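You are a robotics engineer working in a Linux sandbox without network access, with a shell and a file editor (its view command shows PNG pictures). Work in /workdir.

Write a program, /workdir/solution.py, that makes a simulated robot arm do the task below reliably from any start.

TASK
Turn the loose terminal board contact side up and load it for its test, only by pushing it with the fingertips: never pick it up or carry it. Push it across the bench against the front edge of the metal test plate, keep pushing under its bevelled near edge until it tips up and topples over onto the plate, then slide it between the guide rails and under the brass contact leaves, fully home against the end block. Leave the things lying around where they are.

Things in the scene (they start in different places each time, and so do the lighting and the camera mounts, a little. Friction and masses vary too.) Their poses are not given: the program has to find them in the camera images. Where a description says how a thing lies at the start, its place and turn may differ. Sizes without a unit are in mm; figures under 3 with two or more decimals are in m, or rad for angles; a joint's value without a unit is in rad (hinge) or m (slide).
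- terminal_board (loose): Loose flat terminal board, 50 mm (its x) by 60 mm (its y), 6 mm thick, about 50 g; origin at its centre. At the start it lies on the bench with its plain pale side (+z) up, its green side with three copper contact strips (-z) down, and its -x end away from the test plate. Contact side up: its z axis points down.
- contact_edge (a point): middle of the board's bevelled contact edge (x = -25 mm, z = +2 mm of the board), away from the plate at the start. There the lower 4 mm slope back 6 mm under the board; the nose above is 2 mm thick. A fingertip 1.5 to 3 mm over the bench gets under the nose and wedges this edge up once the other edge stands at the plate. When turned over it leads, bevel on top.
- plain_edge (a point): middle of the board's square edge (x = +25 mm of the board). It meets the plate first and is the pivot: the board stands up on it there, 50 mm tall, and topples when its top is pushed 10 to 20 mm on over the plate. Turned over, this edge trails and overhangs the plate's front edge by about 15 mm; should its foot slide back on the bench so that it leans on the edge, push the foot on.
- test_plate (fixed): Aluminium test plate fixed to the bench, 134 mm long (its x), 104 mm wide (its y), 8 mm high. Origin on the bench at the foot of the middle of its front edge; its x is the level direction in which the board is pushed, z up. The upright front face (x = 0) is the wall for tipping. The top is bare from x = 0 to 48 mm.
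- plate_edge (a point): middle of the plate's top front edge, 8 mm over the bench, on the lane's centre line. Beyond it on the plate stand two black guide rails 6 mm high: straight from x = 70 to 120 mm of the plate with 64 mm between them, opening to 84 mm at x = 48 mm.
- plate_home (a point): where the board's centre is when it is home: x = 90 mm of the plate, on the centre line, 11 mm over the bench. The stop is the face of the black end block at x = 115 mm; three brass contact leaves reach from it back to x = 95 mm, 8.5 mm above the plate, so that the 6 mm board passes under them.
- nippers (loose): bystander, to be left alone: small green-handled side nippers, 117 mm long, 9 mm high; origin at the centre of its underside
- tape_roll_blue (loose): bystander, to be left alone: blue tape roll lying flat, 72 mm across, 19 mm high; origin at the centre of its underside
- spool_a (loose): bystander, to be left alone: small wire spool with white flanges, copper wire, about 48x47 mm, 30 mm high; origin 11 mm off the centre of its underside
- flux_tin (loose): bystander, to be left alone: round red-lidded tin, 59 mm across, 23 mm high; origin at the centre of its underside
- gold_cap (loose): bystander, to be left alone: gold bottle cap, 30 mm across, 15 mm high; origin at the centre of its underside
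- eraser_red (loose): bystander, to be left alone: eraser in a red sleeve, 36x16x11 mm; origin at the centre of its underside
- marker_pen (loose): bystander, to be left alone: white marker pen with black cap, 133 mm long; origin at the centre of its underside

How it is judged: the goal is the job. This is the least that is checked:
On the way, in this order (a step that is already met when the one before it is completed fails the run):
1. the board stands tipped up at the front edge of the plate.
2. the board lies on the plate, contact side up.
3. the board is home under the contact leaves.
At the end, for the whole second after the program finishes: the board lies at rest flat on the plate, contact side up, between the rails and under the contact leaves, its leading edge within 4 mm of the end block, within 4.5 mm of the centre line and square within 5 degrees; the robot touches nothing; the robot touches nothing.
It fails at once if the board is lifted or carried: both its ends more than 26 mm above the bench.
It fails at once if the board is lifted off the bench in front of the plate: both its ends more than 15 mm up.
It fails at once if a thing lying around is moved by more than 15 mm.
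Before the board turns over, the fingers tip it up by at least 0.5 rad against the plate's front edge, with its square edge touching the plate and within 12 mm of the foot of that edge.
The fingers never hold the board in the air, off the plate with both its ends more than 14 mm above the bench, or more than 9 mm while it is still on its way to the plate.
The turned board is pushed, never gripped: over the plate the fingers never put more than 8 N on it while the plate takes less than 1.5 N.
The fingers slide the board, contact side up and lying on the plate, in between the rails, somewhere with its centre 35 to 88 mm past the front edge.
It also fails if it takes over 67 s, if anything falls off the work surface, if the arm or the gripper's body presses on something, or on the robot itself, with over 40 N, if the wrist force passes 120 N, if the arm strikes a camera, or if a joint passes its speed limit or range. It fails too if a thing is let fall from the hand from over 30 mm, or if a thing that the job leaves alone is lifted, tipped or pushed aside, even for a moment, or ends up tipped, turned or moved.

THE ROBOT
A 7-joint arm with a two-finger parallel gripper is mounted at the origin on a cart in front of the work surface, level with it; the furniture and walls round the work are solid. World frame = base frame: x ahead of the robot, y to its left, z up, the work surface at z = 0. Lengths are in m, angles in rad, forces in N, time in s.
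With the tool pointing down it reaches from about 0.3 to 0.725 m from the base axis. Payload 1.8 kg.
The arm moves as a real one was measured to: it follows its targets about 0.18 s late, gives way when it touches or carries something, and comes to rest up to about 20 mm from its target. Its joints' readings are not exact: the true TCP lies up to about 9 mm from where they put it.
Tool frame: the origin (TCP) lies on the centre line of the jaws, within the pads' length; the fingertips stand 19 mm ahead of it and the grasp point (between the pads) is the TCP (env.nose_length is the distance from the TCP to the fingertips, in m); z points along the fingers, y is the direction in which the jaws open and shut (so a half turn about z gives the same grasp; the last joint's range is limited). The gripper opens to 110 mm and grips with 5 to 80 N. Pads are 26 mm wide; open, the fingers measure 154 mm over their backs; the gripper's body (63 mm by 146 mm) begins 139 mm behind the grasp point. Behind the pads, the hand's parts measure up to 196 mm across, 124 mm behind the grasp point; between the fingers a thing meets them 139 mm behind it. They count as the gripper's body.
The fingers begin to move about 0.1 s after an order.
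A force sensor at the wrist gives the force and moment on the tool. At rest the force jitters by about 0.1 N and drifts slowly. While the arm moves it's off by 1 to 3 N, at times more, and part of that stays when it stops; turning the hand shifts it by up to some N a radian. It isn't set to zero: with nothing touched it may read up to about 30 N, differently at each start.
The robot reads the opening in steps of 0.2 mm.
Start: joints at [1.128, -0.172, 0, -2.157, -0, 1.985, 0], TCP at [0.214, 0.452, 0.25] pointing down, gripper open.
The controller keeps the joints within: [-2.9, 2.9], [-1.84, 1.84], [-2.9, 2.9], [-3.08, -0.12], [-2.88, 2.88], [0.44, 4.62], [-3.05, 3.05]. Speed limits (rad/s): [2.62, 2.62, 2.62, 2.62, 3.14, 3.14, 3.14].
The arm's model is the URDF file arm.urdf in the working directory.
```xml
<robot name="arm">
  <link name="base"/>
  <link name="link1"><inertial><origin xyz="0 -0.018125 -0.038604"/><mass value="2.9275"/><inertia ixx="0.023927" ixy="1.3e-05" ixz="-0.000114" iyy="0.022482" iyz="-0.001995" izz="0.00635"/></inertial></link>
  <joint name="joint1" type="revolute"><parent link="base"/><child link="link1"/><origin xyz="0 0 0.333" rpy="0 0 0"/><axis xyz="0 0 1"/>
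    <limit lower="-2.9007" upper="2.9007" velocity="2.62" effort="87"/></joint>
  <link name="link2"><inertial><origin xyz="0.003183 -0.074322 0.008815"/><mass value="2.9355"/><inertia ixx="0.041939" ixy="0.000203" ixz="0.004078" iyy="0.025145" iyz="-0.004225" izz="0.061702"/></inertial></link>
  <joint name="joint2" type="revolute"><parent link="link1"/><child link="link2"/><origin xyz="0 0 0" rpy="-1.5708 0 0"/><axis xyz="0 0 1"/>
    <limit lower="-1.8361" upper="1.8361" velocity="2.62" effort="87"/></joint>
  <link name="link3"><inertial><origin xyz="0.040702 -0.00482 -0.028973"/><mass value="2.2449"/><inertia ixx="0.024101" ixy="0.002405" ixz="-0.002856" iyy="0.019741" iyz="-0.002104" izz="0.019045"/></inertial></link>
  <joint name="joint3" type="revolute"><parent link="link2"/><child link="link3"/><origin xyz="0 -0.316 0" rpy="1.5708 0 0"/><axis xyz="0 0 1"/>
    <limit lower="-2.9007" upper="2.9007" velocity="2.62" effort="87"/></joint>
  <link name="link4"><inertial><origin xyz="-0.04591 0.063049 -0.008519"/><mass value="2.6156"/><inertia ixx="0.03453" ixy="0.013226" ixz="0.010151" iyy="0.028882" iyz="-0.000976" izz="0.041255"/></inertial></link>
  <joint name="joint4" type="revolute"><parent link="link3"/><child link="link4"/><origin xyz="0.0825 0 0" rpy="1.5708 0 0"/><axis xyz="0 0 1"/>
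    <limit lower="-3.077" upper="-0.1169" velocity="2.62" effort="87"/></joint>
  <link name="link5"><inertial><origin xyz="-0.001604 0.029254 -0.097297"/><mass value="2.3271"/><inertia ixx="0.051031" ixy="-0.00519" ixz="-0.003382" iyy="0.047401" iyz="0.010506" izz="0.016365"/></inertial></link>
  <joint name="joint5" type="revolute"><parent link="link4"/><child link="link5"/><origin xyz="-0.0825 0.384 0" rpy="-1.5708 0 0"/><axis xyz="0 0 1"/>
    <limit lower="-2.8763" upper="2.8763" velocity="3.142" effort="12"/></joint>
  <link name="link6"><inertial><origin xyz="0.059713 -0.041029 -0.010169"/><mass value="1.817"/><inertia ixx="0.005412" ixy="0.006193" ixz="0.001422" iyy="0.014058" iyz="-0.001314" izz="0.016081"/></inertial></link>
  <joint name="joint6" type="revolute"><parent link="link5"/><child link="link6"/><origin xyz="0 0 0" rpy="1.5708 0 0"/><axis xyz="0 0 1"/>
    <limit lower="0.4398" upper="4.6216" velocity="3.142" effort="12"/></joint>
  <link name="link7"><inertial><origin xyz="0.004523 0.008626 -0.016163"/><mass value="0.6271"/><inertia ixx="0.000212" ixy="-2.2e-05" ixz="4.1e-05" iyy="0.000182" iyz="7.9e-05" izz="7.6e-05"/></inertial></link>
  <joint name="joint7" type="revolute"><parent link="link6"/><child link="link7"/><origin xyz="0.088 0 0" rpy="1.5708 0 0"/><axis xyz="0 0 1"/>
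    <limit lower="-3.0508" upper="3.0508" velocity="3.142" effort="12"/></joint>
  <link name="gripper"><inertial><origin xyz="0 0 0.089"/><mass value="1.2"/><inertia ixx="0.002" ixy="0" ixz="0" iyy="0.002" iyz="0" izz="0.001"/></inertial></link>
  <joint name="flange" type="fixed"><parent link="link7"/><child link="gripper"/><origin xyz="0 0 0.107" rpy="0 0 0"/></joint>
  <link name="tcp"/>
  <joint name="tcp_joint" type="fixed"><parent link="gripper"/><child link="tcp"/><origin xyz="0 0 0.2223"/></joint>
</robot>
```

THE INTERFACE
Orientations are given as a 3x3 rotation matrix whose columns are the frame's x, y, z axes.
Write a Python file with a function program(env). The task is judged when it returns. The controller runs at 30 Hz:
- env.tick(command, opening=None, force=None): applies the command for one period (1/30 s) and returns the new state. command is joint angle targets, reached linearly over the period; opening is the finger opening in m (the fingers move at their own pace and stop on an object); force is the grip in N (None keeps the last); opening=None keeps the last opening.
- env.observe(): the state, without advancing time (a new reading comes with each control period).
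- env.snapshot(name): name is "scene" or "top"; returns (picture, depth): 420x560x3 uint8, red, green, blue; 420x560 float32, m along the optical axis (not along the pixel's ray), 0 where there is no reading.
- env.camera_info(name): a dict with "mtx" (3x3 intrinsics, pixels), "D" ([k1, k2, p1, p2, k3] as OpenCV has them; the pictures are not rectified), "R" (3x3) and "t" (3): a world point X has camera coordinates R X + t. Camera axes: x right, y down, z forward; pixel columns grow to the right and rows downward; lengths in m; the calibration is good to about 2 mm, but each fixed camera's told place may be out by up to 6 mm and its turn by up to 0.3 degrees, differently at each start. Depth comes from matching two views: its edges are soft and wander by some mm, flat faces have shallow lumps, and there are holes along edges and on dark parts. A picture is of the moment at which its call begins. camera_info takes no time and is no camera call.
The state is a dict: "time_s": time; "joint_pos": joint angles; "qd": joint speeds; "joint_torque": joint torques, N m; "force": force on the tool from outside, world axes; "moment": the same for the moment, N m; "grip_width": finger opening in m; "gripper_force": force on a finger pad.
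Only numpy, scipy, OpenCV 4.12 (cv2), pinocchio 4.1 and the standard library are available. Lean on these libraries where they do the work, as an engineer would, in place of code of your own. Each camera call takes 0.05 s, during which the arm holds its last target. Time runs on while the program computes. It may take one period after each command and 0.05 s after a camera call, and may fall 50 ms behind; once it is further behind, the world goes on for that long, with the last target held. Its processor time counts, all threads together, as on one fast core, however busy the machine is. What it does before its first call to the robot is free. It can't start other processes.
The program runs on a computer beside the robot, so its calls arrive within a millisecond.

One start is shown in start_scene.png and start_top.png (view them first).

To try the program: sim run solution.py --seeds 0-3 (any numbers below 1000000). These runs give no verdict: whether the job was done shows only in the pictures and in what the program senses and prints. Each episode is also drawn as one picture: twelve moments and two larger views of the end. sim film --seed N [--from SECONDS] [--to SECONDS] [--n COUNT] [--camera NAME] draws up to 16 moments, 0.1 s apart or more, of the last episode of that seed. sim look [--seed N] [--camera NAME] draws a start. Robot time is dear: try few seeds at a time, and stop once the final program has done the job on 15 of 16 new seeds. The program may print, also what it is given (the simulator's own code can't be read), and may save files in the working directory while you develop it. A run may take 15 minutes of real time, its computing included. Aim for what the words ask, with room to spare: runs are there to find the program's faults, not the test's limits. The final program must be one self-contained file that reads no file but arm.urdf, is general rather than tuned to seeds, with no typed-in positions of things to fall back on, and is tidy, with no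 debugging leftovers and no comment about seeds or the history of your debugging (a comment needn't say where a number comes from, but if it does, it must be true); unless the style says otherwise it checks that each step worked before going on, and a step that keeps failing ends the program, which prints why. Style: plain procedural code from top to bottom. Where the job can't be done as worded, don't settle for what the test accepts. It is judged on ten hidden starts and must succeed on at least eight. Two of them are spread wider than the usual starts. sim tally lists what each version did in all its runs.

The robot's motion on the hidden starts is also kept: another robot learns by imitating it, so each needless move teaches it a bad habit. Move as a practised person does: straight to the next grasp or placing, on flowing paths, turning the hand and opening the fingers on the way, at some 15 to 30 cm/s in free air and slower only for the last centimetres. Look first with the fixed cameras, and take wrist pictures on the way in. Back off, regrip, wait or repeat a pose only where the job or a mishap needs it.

View /workdir/start_scene.png

View /workdir/start_top.png

```bash
cd /workdir; ls -la; sim --help; cat arm.urdf | head -5; nproc; which python python3; python3 -c "import matplotlib; print(1)"
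```

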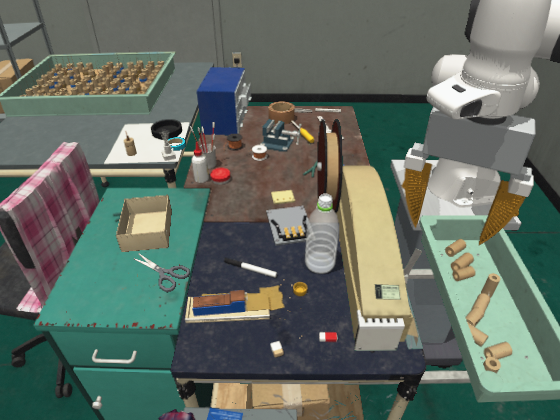

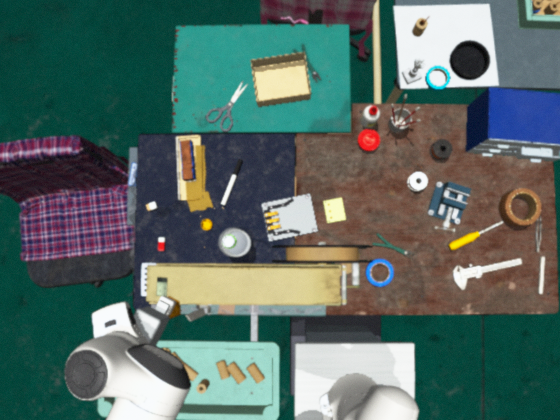

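```text
total 720
drwxr-xr-x  3 agent agent   4096 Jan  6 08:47 .
drwxr-xr-x 23 root  root    4096 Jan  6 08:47 ..
-rw-r--r--  1 agent agent   3548 Jan  1  1970 arm.urdf
drwxr-xr-x  2 agent agent   4096 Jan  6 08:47 pics
-rw-r--r--  1 agent agent 329361 Jan  1  1970 start_scene.png
-rw-r--r--  1 agent agent 388137 Jan  1  1970 start_top.png
usage: sim [-h] {run,look,film,tally} ...

positional arguments:
  {run,look,film,tally}

options:
  -h, --help            show this help message and exit
<robot name="arm">
  <link name="base"/>
  <link name="link1"><inertial><origin xyz="0 -0.018125 -0.038604"/><mass value="2.9275"/><inertia ixx="0.023927" ixy="1.3e-05" ixz="-0.000114" iyy="0.022482" iyz="-0.001995" izz="0.00635"/></inertial></link>
  <joint name="joint1" type="revolute"><parent link="base"/><child link="link1"/><origin xyz="0 0 0.333" rpy="0 0 0"/><axis xyz="0 0 1"/>
    <limit lower="-2.9007" upper="2.9007" velocity="2.62" effort="87"/></joint>
4
/bin/python
/bin/python3
Traceback (most recent call last):
  File "<string>", line 1, in <module>
    import matplotlib; print(1)
    ^^^^^^^^^^^^^^^^^
ModuleNotFoundError: No module named 'matplotlib'
```

```bash
cd /workdir; for c in run look film tally; do sim $c --help; done; ls pics
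cat > grab.py <<'E'
import numpy as np, pickle, time
def program(env):
    d={}
    for n in ("scene","top"):
        d[n]=(env.snapshot(n),env.camera_info(n))
    d['s']=env.observe()
    print(d['s'], env.nose_length, [a for a in dir(env) if not a.startswith('_')])
    print(d['top'][1],d['scene'][1])
    import os
    os.makedirs('data',exist_ok=True)
    pickle.dump(d,open('data/g_%d.pkl'%int(time.time()*1000),'wb'))
E
sim run grab.py --seeds 0-1; ls data pics
```

```text
usage: sim run [-h] [--seeds SEEDS] [--film] program

positional arguments:
  program

options:
  -h, --help     show this help message and exit
  --seeds SEEDS
  --film
usage: sim look [-h] [--seed SEED] [--camera CAMERA]

options:
  -h, --help       show this help message and exit
  --seed SEED
  --camera CAMERA
usage: sim film [-h] [--seed SEED] [--from START] [--to STOP] [--n N]
                [--camera CAMERA]

options:
  -h, --help       show this help message and exit
  --seed SEED
  --from START
  --to STOP
  --n N
  --camera CAMERA
usage: sim tally [-h] [program]

positional arguments:
  program

options:
  -h, --help  show this help message and exit
seed 0: ran (1.4 s)
  peaks (forces smoothed over 0.04 s; joint_speed as a share of its limit): {'wrist_N': 0.05, 'joint_speed': 0.0}
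  printed:
    {'time_s': 0.1, 'joint_pos': array([ 1.12800098e+00, -1.68190088e-01, -1.18938839e-07, -2.15617878e+00,
            2.48767566e-06,  1.98544096e+00,  7.65285454e-07]), 'qd': array([ 0.00121547,  0.00099077, -0.00175112, -0.00021425,  0.0022157 ,
           -0.00113072, -0.00043585]), 'joint_torque': array([-2.63918136e-02, -2.75182069e+01, -1.29378773e-01,  2.53906213e+01,
            7.44477667e-01,  2.71773658e+00,  1.70354747e-02]), 'force': array([ 2.47929315,  4.68580351, -7.98638899]), 'moment': array([ 0.1038533 , -0.16744778, -0.07603676]), 'gripper_force': 0.0, 'grip_width': 0.110568} 0.019 ['Unreachable', 'camera_info', 'nose_length', 'observe', 'snapshot', 'tick']
    {'mtx': array([[498.16171764,   0.        , 286.37862786],
           [  0.        , 498.16171764, 211.37086037],
           [  0.        ,   0.        ,   1.        ]]), 'D': array([-0.09307784,  0.        ,  0.        ,  0.        ,  0.        ]), 'R': array([[ 0.00266978, -0.99999493,  0.00173564],
           [-0.99548867, -0.00282235, -0.09483854],
           [ 0.09484295, -0.00147461, -0.99549115]]), 't': array([0.17940133, 0.51364068, 1.30836158])} {'mtx': array([[417.34234804,   0.        , 277.92751349],
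           [  0.        , 417.34234804, 211.98903913],
           [  0.        ,   0.        ,   1.        ]]), 'D': array([-0.07636247,  0.        ,  0.        ,  0.        ,  0.        ]), 'R': array([[-0.9991128 ,  0.03847662, -0.01712218],
           [ 0.0373129 ,  0.62021662, -0.78354266],
           [-0.01952861, -0.78348637, -0.62110203]]), 't': array([ 0.47237907, -0.08150762,  1.25114987])}
seed 1: ran (1.4 s)
  peaks (forces smoothed over 0.04 s; joint_speed as a share of its limit): {'wrist_N': 0.05, 'joint_speed': 0.0}
  printed:
    {'time_s': 0.1, 'joint_pos': array([ 1.12800171e+00, -1.68189436e-01, -1.79739583e-07, -2.15618037e+00,
            2.63956402e-06,  1.98544172e+00, -5.96278868e-07]), 'qd': array([ 9.30170675e-04, -9.82257919e-04,  7.13298768e-04, -2.67650310e-04,
           -4.58547036e-04, -9.53229925e-05, -8.13338801e-04]), 'joint_torque': array([-1.32742093e-02, -2.74962338e+01, -1.60997666e-01,  2.53434217e+01,
            7.83209537e-01,  2.71255579e+00, -9.78682288e-02]), 'force': array([ 0.82314889, -4.56350917, -2.07992381]), 'moment': array([-0.03009026,  0.01597343, -0.06033485]), 'gripper_force': 0.0, 'grip_width': 0.110568} 0.019 ['Unreachable', 'camera_info', 'nose_length', 'observe', 'snapshot', 'tick']
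    {'mtx': array([[498.16171764,   0.        , 286.37862786],
           [  0.        , 498.16171764, 211.37086037],
           [  0.        ,   0.        ,   1.        ]]), 'D': array([-0.09307784,  0.        ,  0.        ,  0.        ,  0.        ]), 'R': array([[-0.0192746 , -0.99980065,  0.00521023],
           [-0.9973393 ,  0.01886018, -0.07041738],
           [ 0.07030508, -0.00655364, -0.99750401]]), 't': array([0.17248981, 0.47706637, 1.31697228])} {'mtx': array([[417.34234804,   0.        , 277.92751349],
           [  0.        , 417.34234804, 211.98903913],
           [  0.        ,   0.        ,   1.        ]]), 'D': array([-0.07636247,  0.        ,  0.        ,  0.        ,  0.        ]), 'R': array([[-0.99995699, -0.0088539 , -0.00276183],
           [-0.00345137,  0.63162778, -0.7752641 ],
           [ 0.00860856, -0.77522123, -0.63163118]]), 't': array([ 0.52671148, -0.0881626 ,  1.25212147])}
2 run
data:
g_1799225311602.pkl
g_1799225311628.pkl

pics:
```

```bash
cd /workdir; rm data/*; for s in $(seq 0 23); do sim run grab.py --seeds $s >/dev/null; mv data/g_*.pkl data/s$s.pkl; done; ls data pics
cat > viz.py <<'E'
import pickle,cv2,numpy as np
def load(s): return pickle.load(open(f'data/s{s}.pkl','rb'))
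def proj(ci,X):
    return cv2.projectPoints(np.asarray(X,float).reshape(-1,3),cv2.Rodrigues(ci['R'])[0],ci['t'],ci['mtx'],ci['D'])[0].reshape(-1,2)
def ortho(img,ci,z,x0=0.3,x1=0.8,y0=-0.3,y1=0.3,res=0.001):
    xs=np.arange(x1,x0,-res); ys=np.arange(y1,y0,-res)
    X,Y=np.meshgrid(xs,ys,indexing='ij')
    p=proj(ci,np.c_[X.ravel(),Y.ravel(),np.full(X.size,z)]).reshape(*X.shape,2).astype(np.float32)
    return cv2.remap(img,p[...,0],p[...,1],cv2.INTER_CUBIC)
if __name__=='__main__':
    for b in (0,12):
        t=[]
        for s in range(b,b+12):
            d=load(s); (im,dp),ci=d['top']
            o=ortho(im,ci,0.006,res=0.00125); cv2.putText(o,str(s),(5,20),0,.7,(255,255,0),2); t.append(o)
        cv2.imwrite(f'pics/o{b}.png',np.vstack([np.hstack(t[i:i+4]) for i in (0,4,8)])[...,::-1])
E
python viz.py
```

View /workdir/pics/o0.png

View /workdir/pics/o12.png

```text
data:
s0.pkl
s1.pkl
s10.pkl
s11.pkl
s12.pkl
s13.pkl
s14.pkl
s15.pkl
s16.pkl
s17.pkl
s18.pkl
s19.pkl
s2.pkl
s20.pkl
s21.pkl
s22.pkl
s23.pkl
s3.pkl
s4.pkl
s5.pkl
s6.pkl
s7.pkl
s8.pkl
s9.pkl

pics:
```

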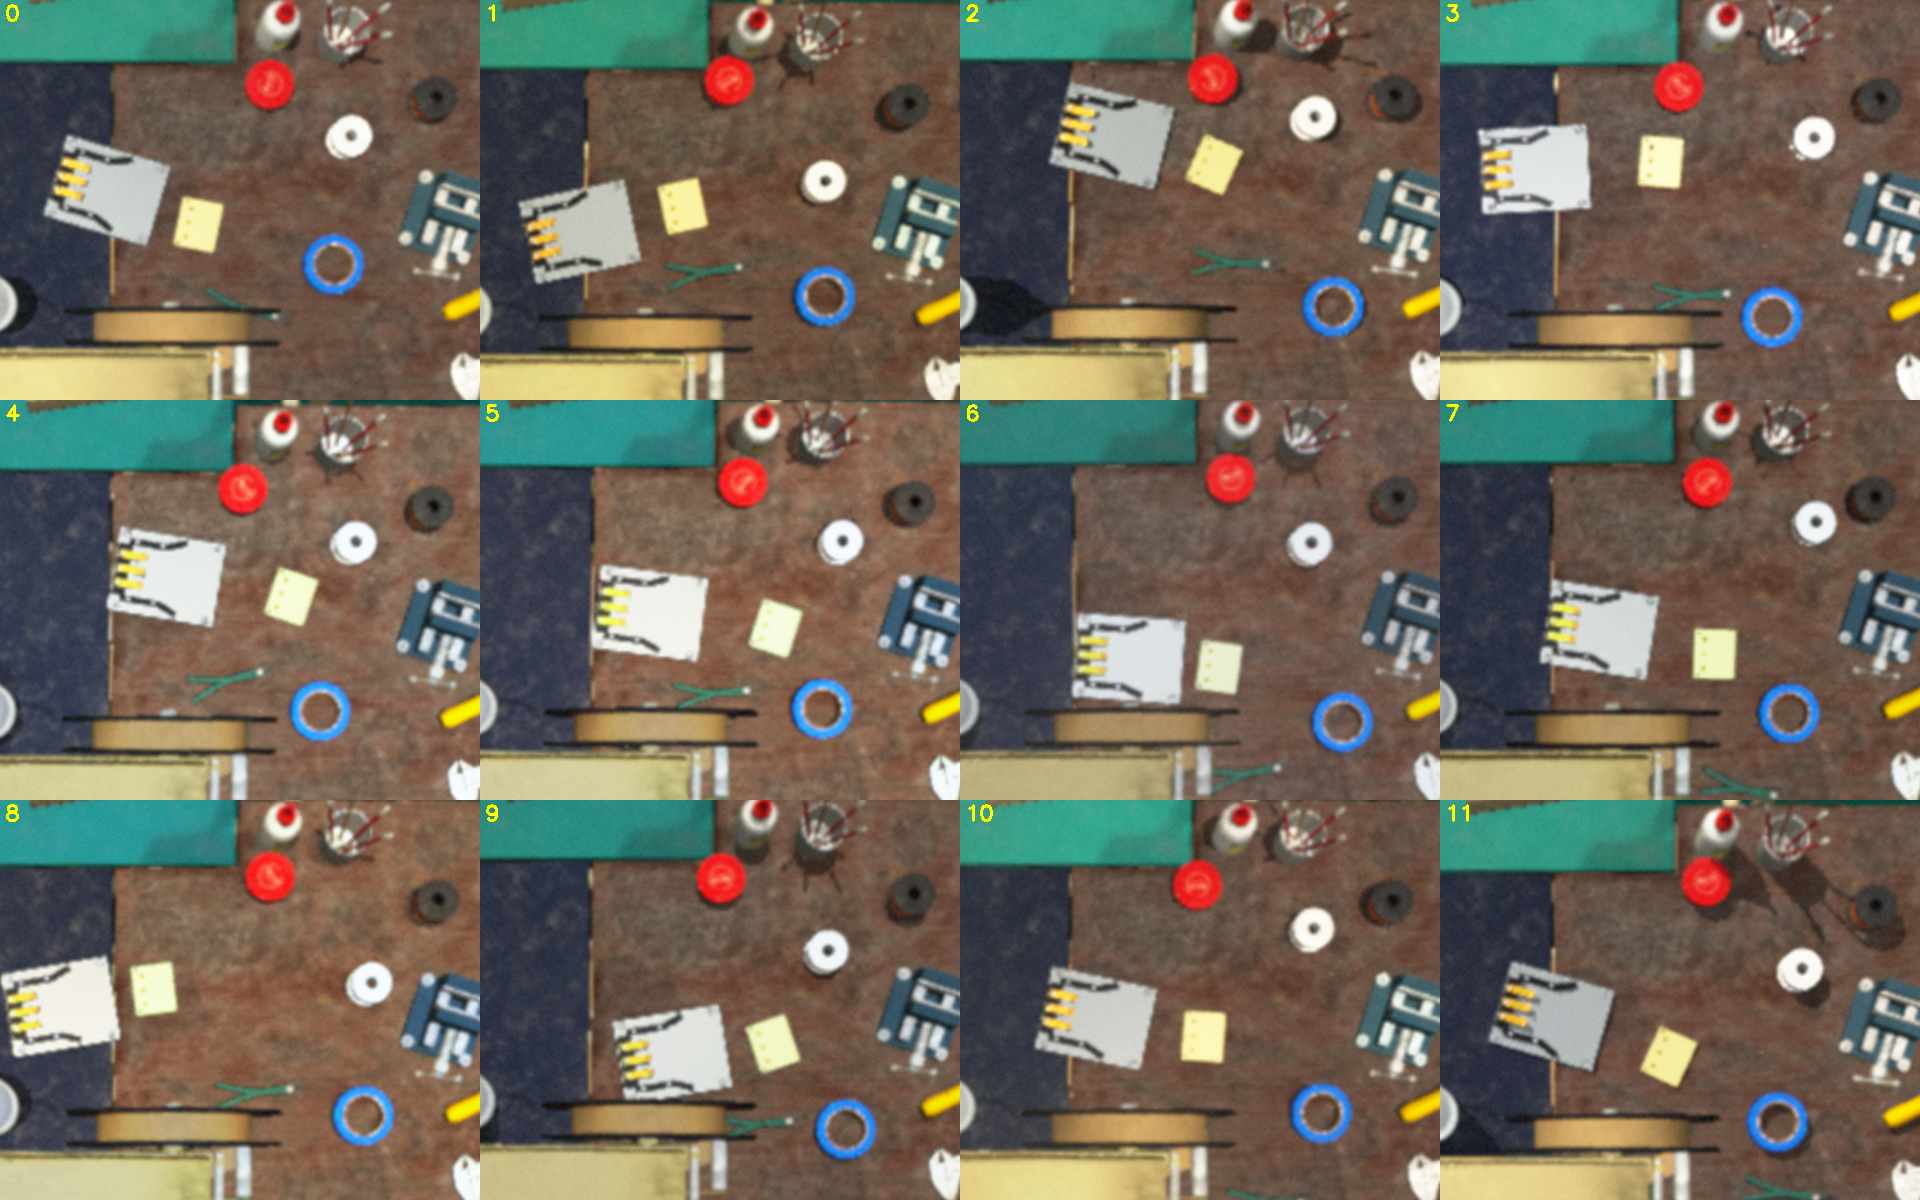

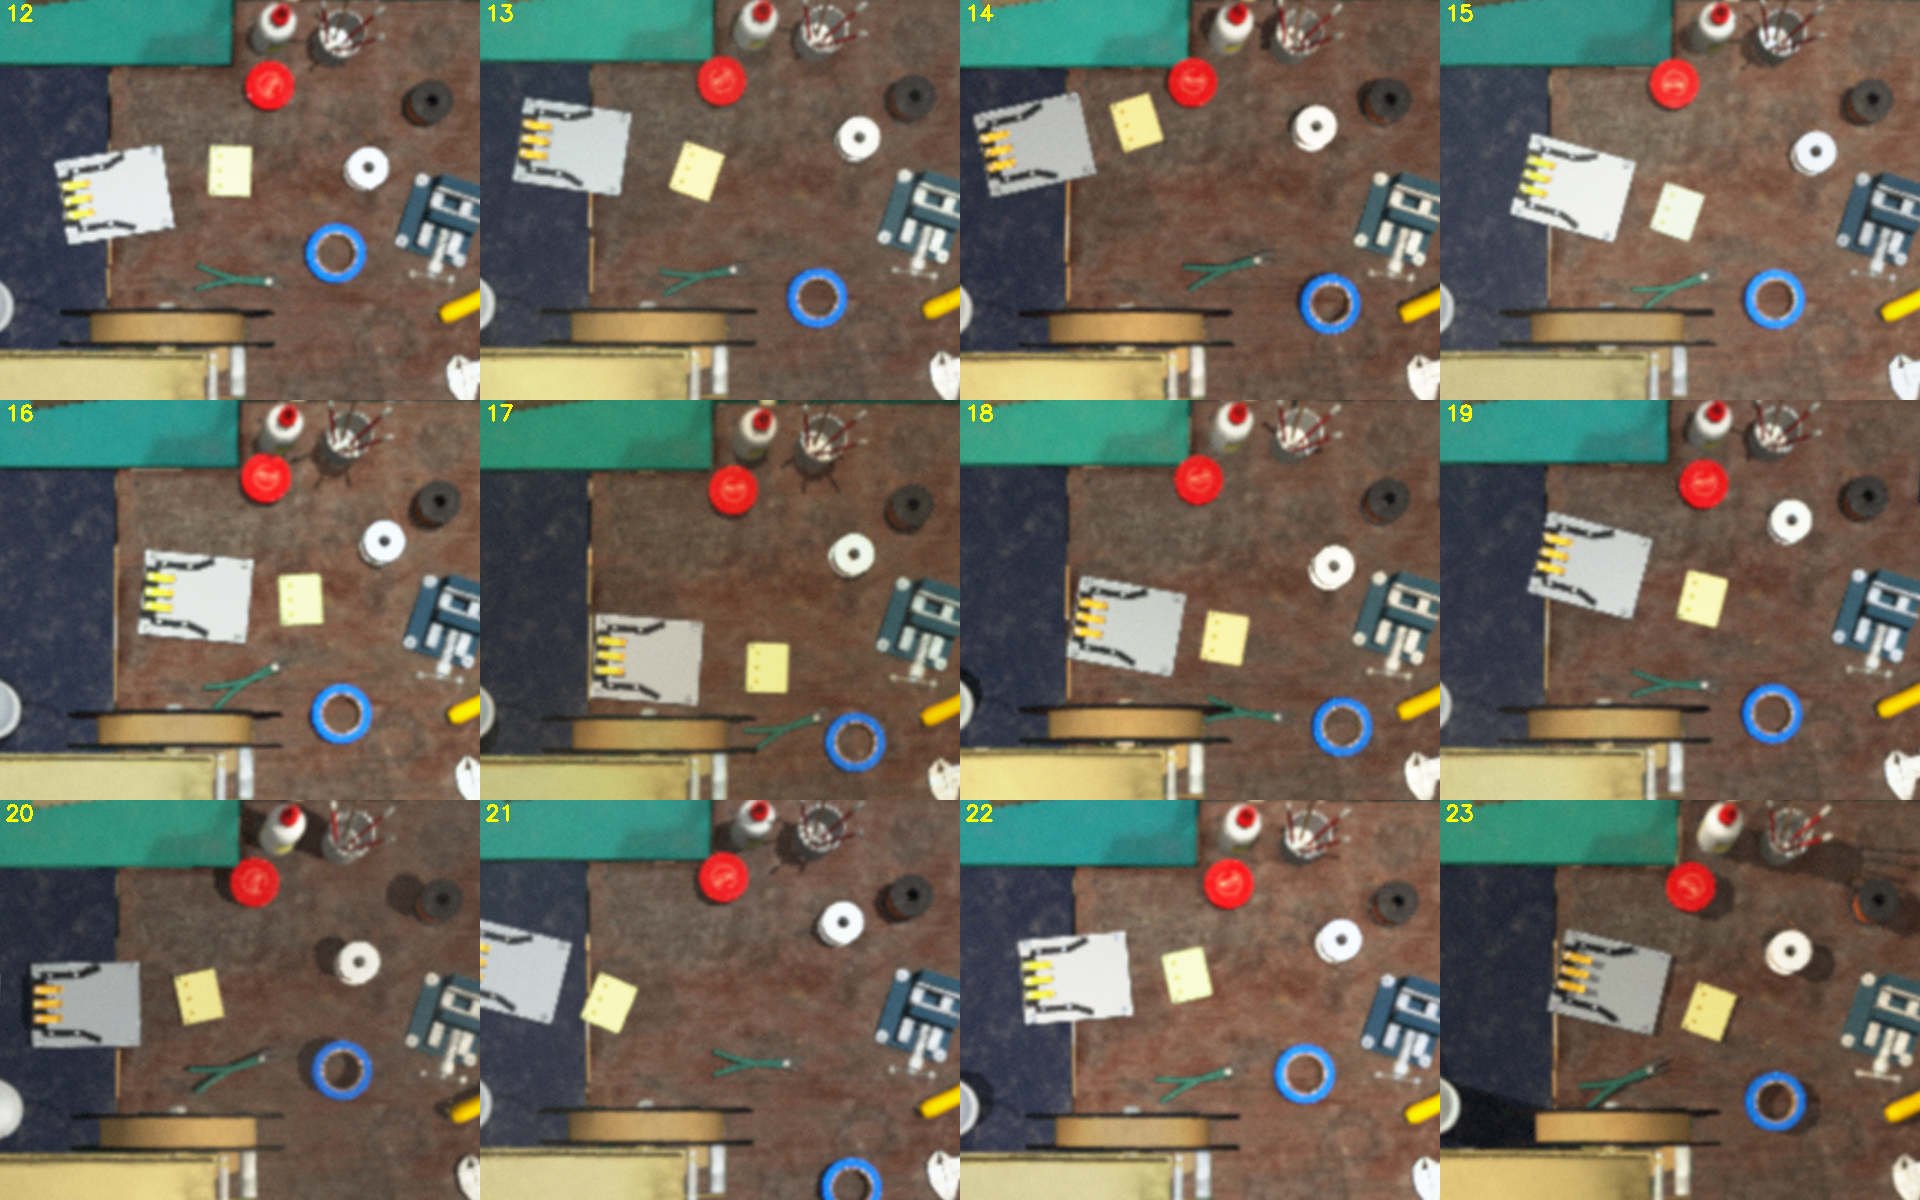

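```bash
cd /workdir; cat > v2.py <<'E'
from viz import *
def cloud(dp,ci):
    v,u=np.mgrid[:dp.shape[0],:dp.shape[1]]
    n=cv2.undistortPoints(np.c_[u.ravel(),v.ravel()].astype(np.float64)[:,None],ci['mtx'],ci['D']).reshape(*dp.shape,2)
    P=np.dstack([n*dp[...,None],dp])
    return (P-ci['t'])@ci['R']
if __name__=='__main__':
  d=load(9)
  H=np.full((250,350),-1.)
  for n in ('top','scene'):
    (im,dp),ci=d[n]; print(n,-ci['R'].T@ci['t'])
    P=cloud(dp,ci)[dp>0]
    i=((1.0-P[:,0])/0.004).astype(int); j=((0.7-P[:,1])/0.004).astype(int)
    k=(i>=0)&(i<250)&(j>=0)&(j<350)
    np.maximum.at(H,(i[k],j[k]),P[k,2])
  c=cv2.applyColorMap(np.clip(H/0.35*255,0,255).astype(np.uint8),cv2.COLORMAP_TURBO)
  c=cv2.resize(c,None,fx=4,fy=4,interpolation=0)
  for x in np.arange(0,1,.1): cv2.putText(c,'%.1f'%x,(0,int((1-x)*1000)),0,.5,(255,255,255))
  for y in np.arange(-.6,.7,.1): cv2.putText(c,'%.1f'%y,(int((.7-y)*1000),15),0,.5,(255,255,255))
  cv2.imwrite('pics/h.png',c)
  for x in np.arange(0.26,0.48,0.012): print('%.3f'%x,' '.join('%4d'%(1000*H[int((1-x)/.004)-1:int((1-x)/.004)+2,int((.7-y)/.004)-3:int((.7-y)/.004)+4].max()) for y in np.arange(.45,-.15,-.03)))
  im=d['scene'][0][0]
  cv2.imwrite('pics/z.png',np.hstack([cv2.resize(im[70:260,380:550],None,fx=5,fy=5,interpolation=cv2.INTER_CUBIC),cv2.resize(im[100:290,210:380],None,fx=5,fy=5,interpolation=cv2.INTER_CUBIC)])[...,::-1])
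E
python v2.py; sim look --seed 9 --camera foo
```

View /workdir/pics/h.png

View /workdir/pics/z.png

```text
top [0.36074243 0.16569012 1.37023224]
scene [0.49597183 1.04481178 0.72188856]
0.260  649  644  440  379  320   27   57   59  123   26  123  124  103   49   38   73   48    1    4    8
0.272  553  511  448  356  149  150  148  152  150  150  147  138  127  113   90    6    3    2    7   11
0.284  510  468  369  150  153  155  156  157  156  155  151  142  129  123   83    5    3    2   22   12
0.296  504  384  356  150  153  154  156  158  160  158  151  145  136  127   72    3    3    1    8   16
0.308  127  137  140  147  153  155  155  160  161  155  149  141  135  124   92   35    0    0    0    0
0.320  126  134  140  146  151  155  154  159  159  156  153  143  134  123   62   53    4    5    3  131
0.332  125  132  141  147  150  155  156  157  158  156  156  145  137  118   63   55    6    7  157  150
0.344  124  133  140  147  150  154  157  157  156  153  155  147  137  116   68  196  194  185    2    1
0.356  120  134  138  146  150  145  153  155  151  175  185  186  227  228  220  214  195  186    1    9
0.368   59  108  108  125  125   95  101   81  182  196  217  225  231  231  224  206  182   20    3   16
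0.380    5    4   10   23  133  140  124   12  123  193  214  221  229  226  210  168   49   31    2   13
0.392    3    5    2  143  161  155  134    4  170  213  221  222  222  219  201  147   18    8    6   54
0.404    3    5    4  141  198  196  176  161  176  214  229  233  229  226  222  207  125   96   91   57
0.416    7    6    6  147  201  199  178    8  120  121  146 -1000  221  127   13    4    5   29    6    7
0.428   12    9    7  132  197  193   32    7   62   49   37   35   55   71   48   38   35   27    7    3
0.440   11   10    7   97  173  176   12   20   19   28   15   20   23   16   16   13    7    7    4    3
0.452   10    7    4   73  132  138   54   34   11    3    3   20   23   17   14   13    7   10    6    2
0.464    4    3    4   37   38   22    9    3    8    4    4   23   21   14   11   11    8   12   10    2
0.476    6    3    5    4   13    7    5    2    8    9    7   21   19   13   14   11   11   14   12    3
refused: cameras: scene, top
```

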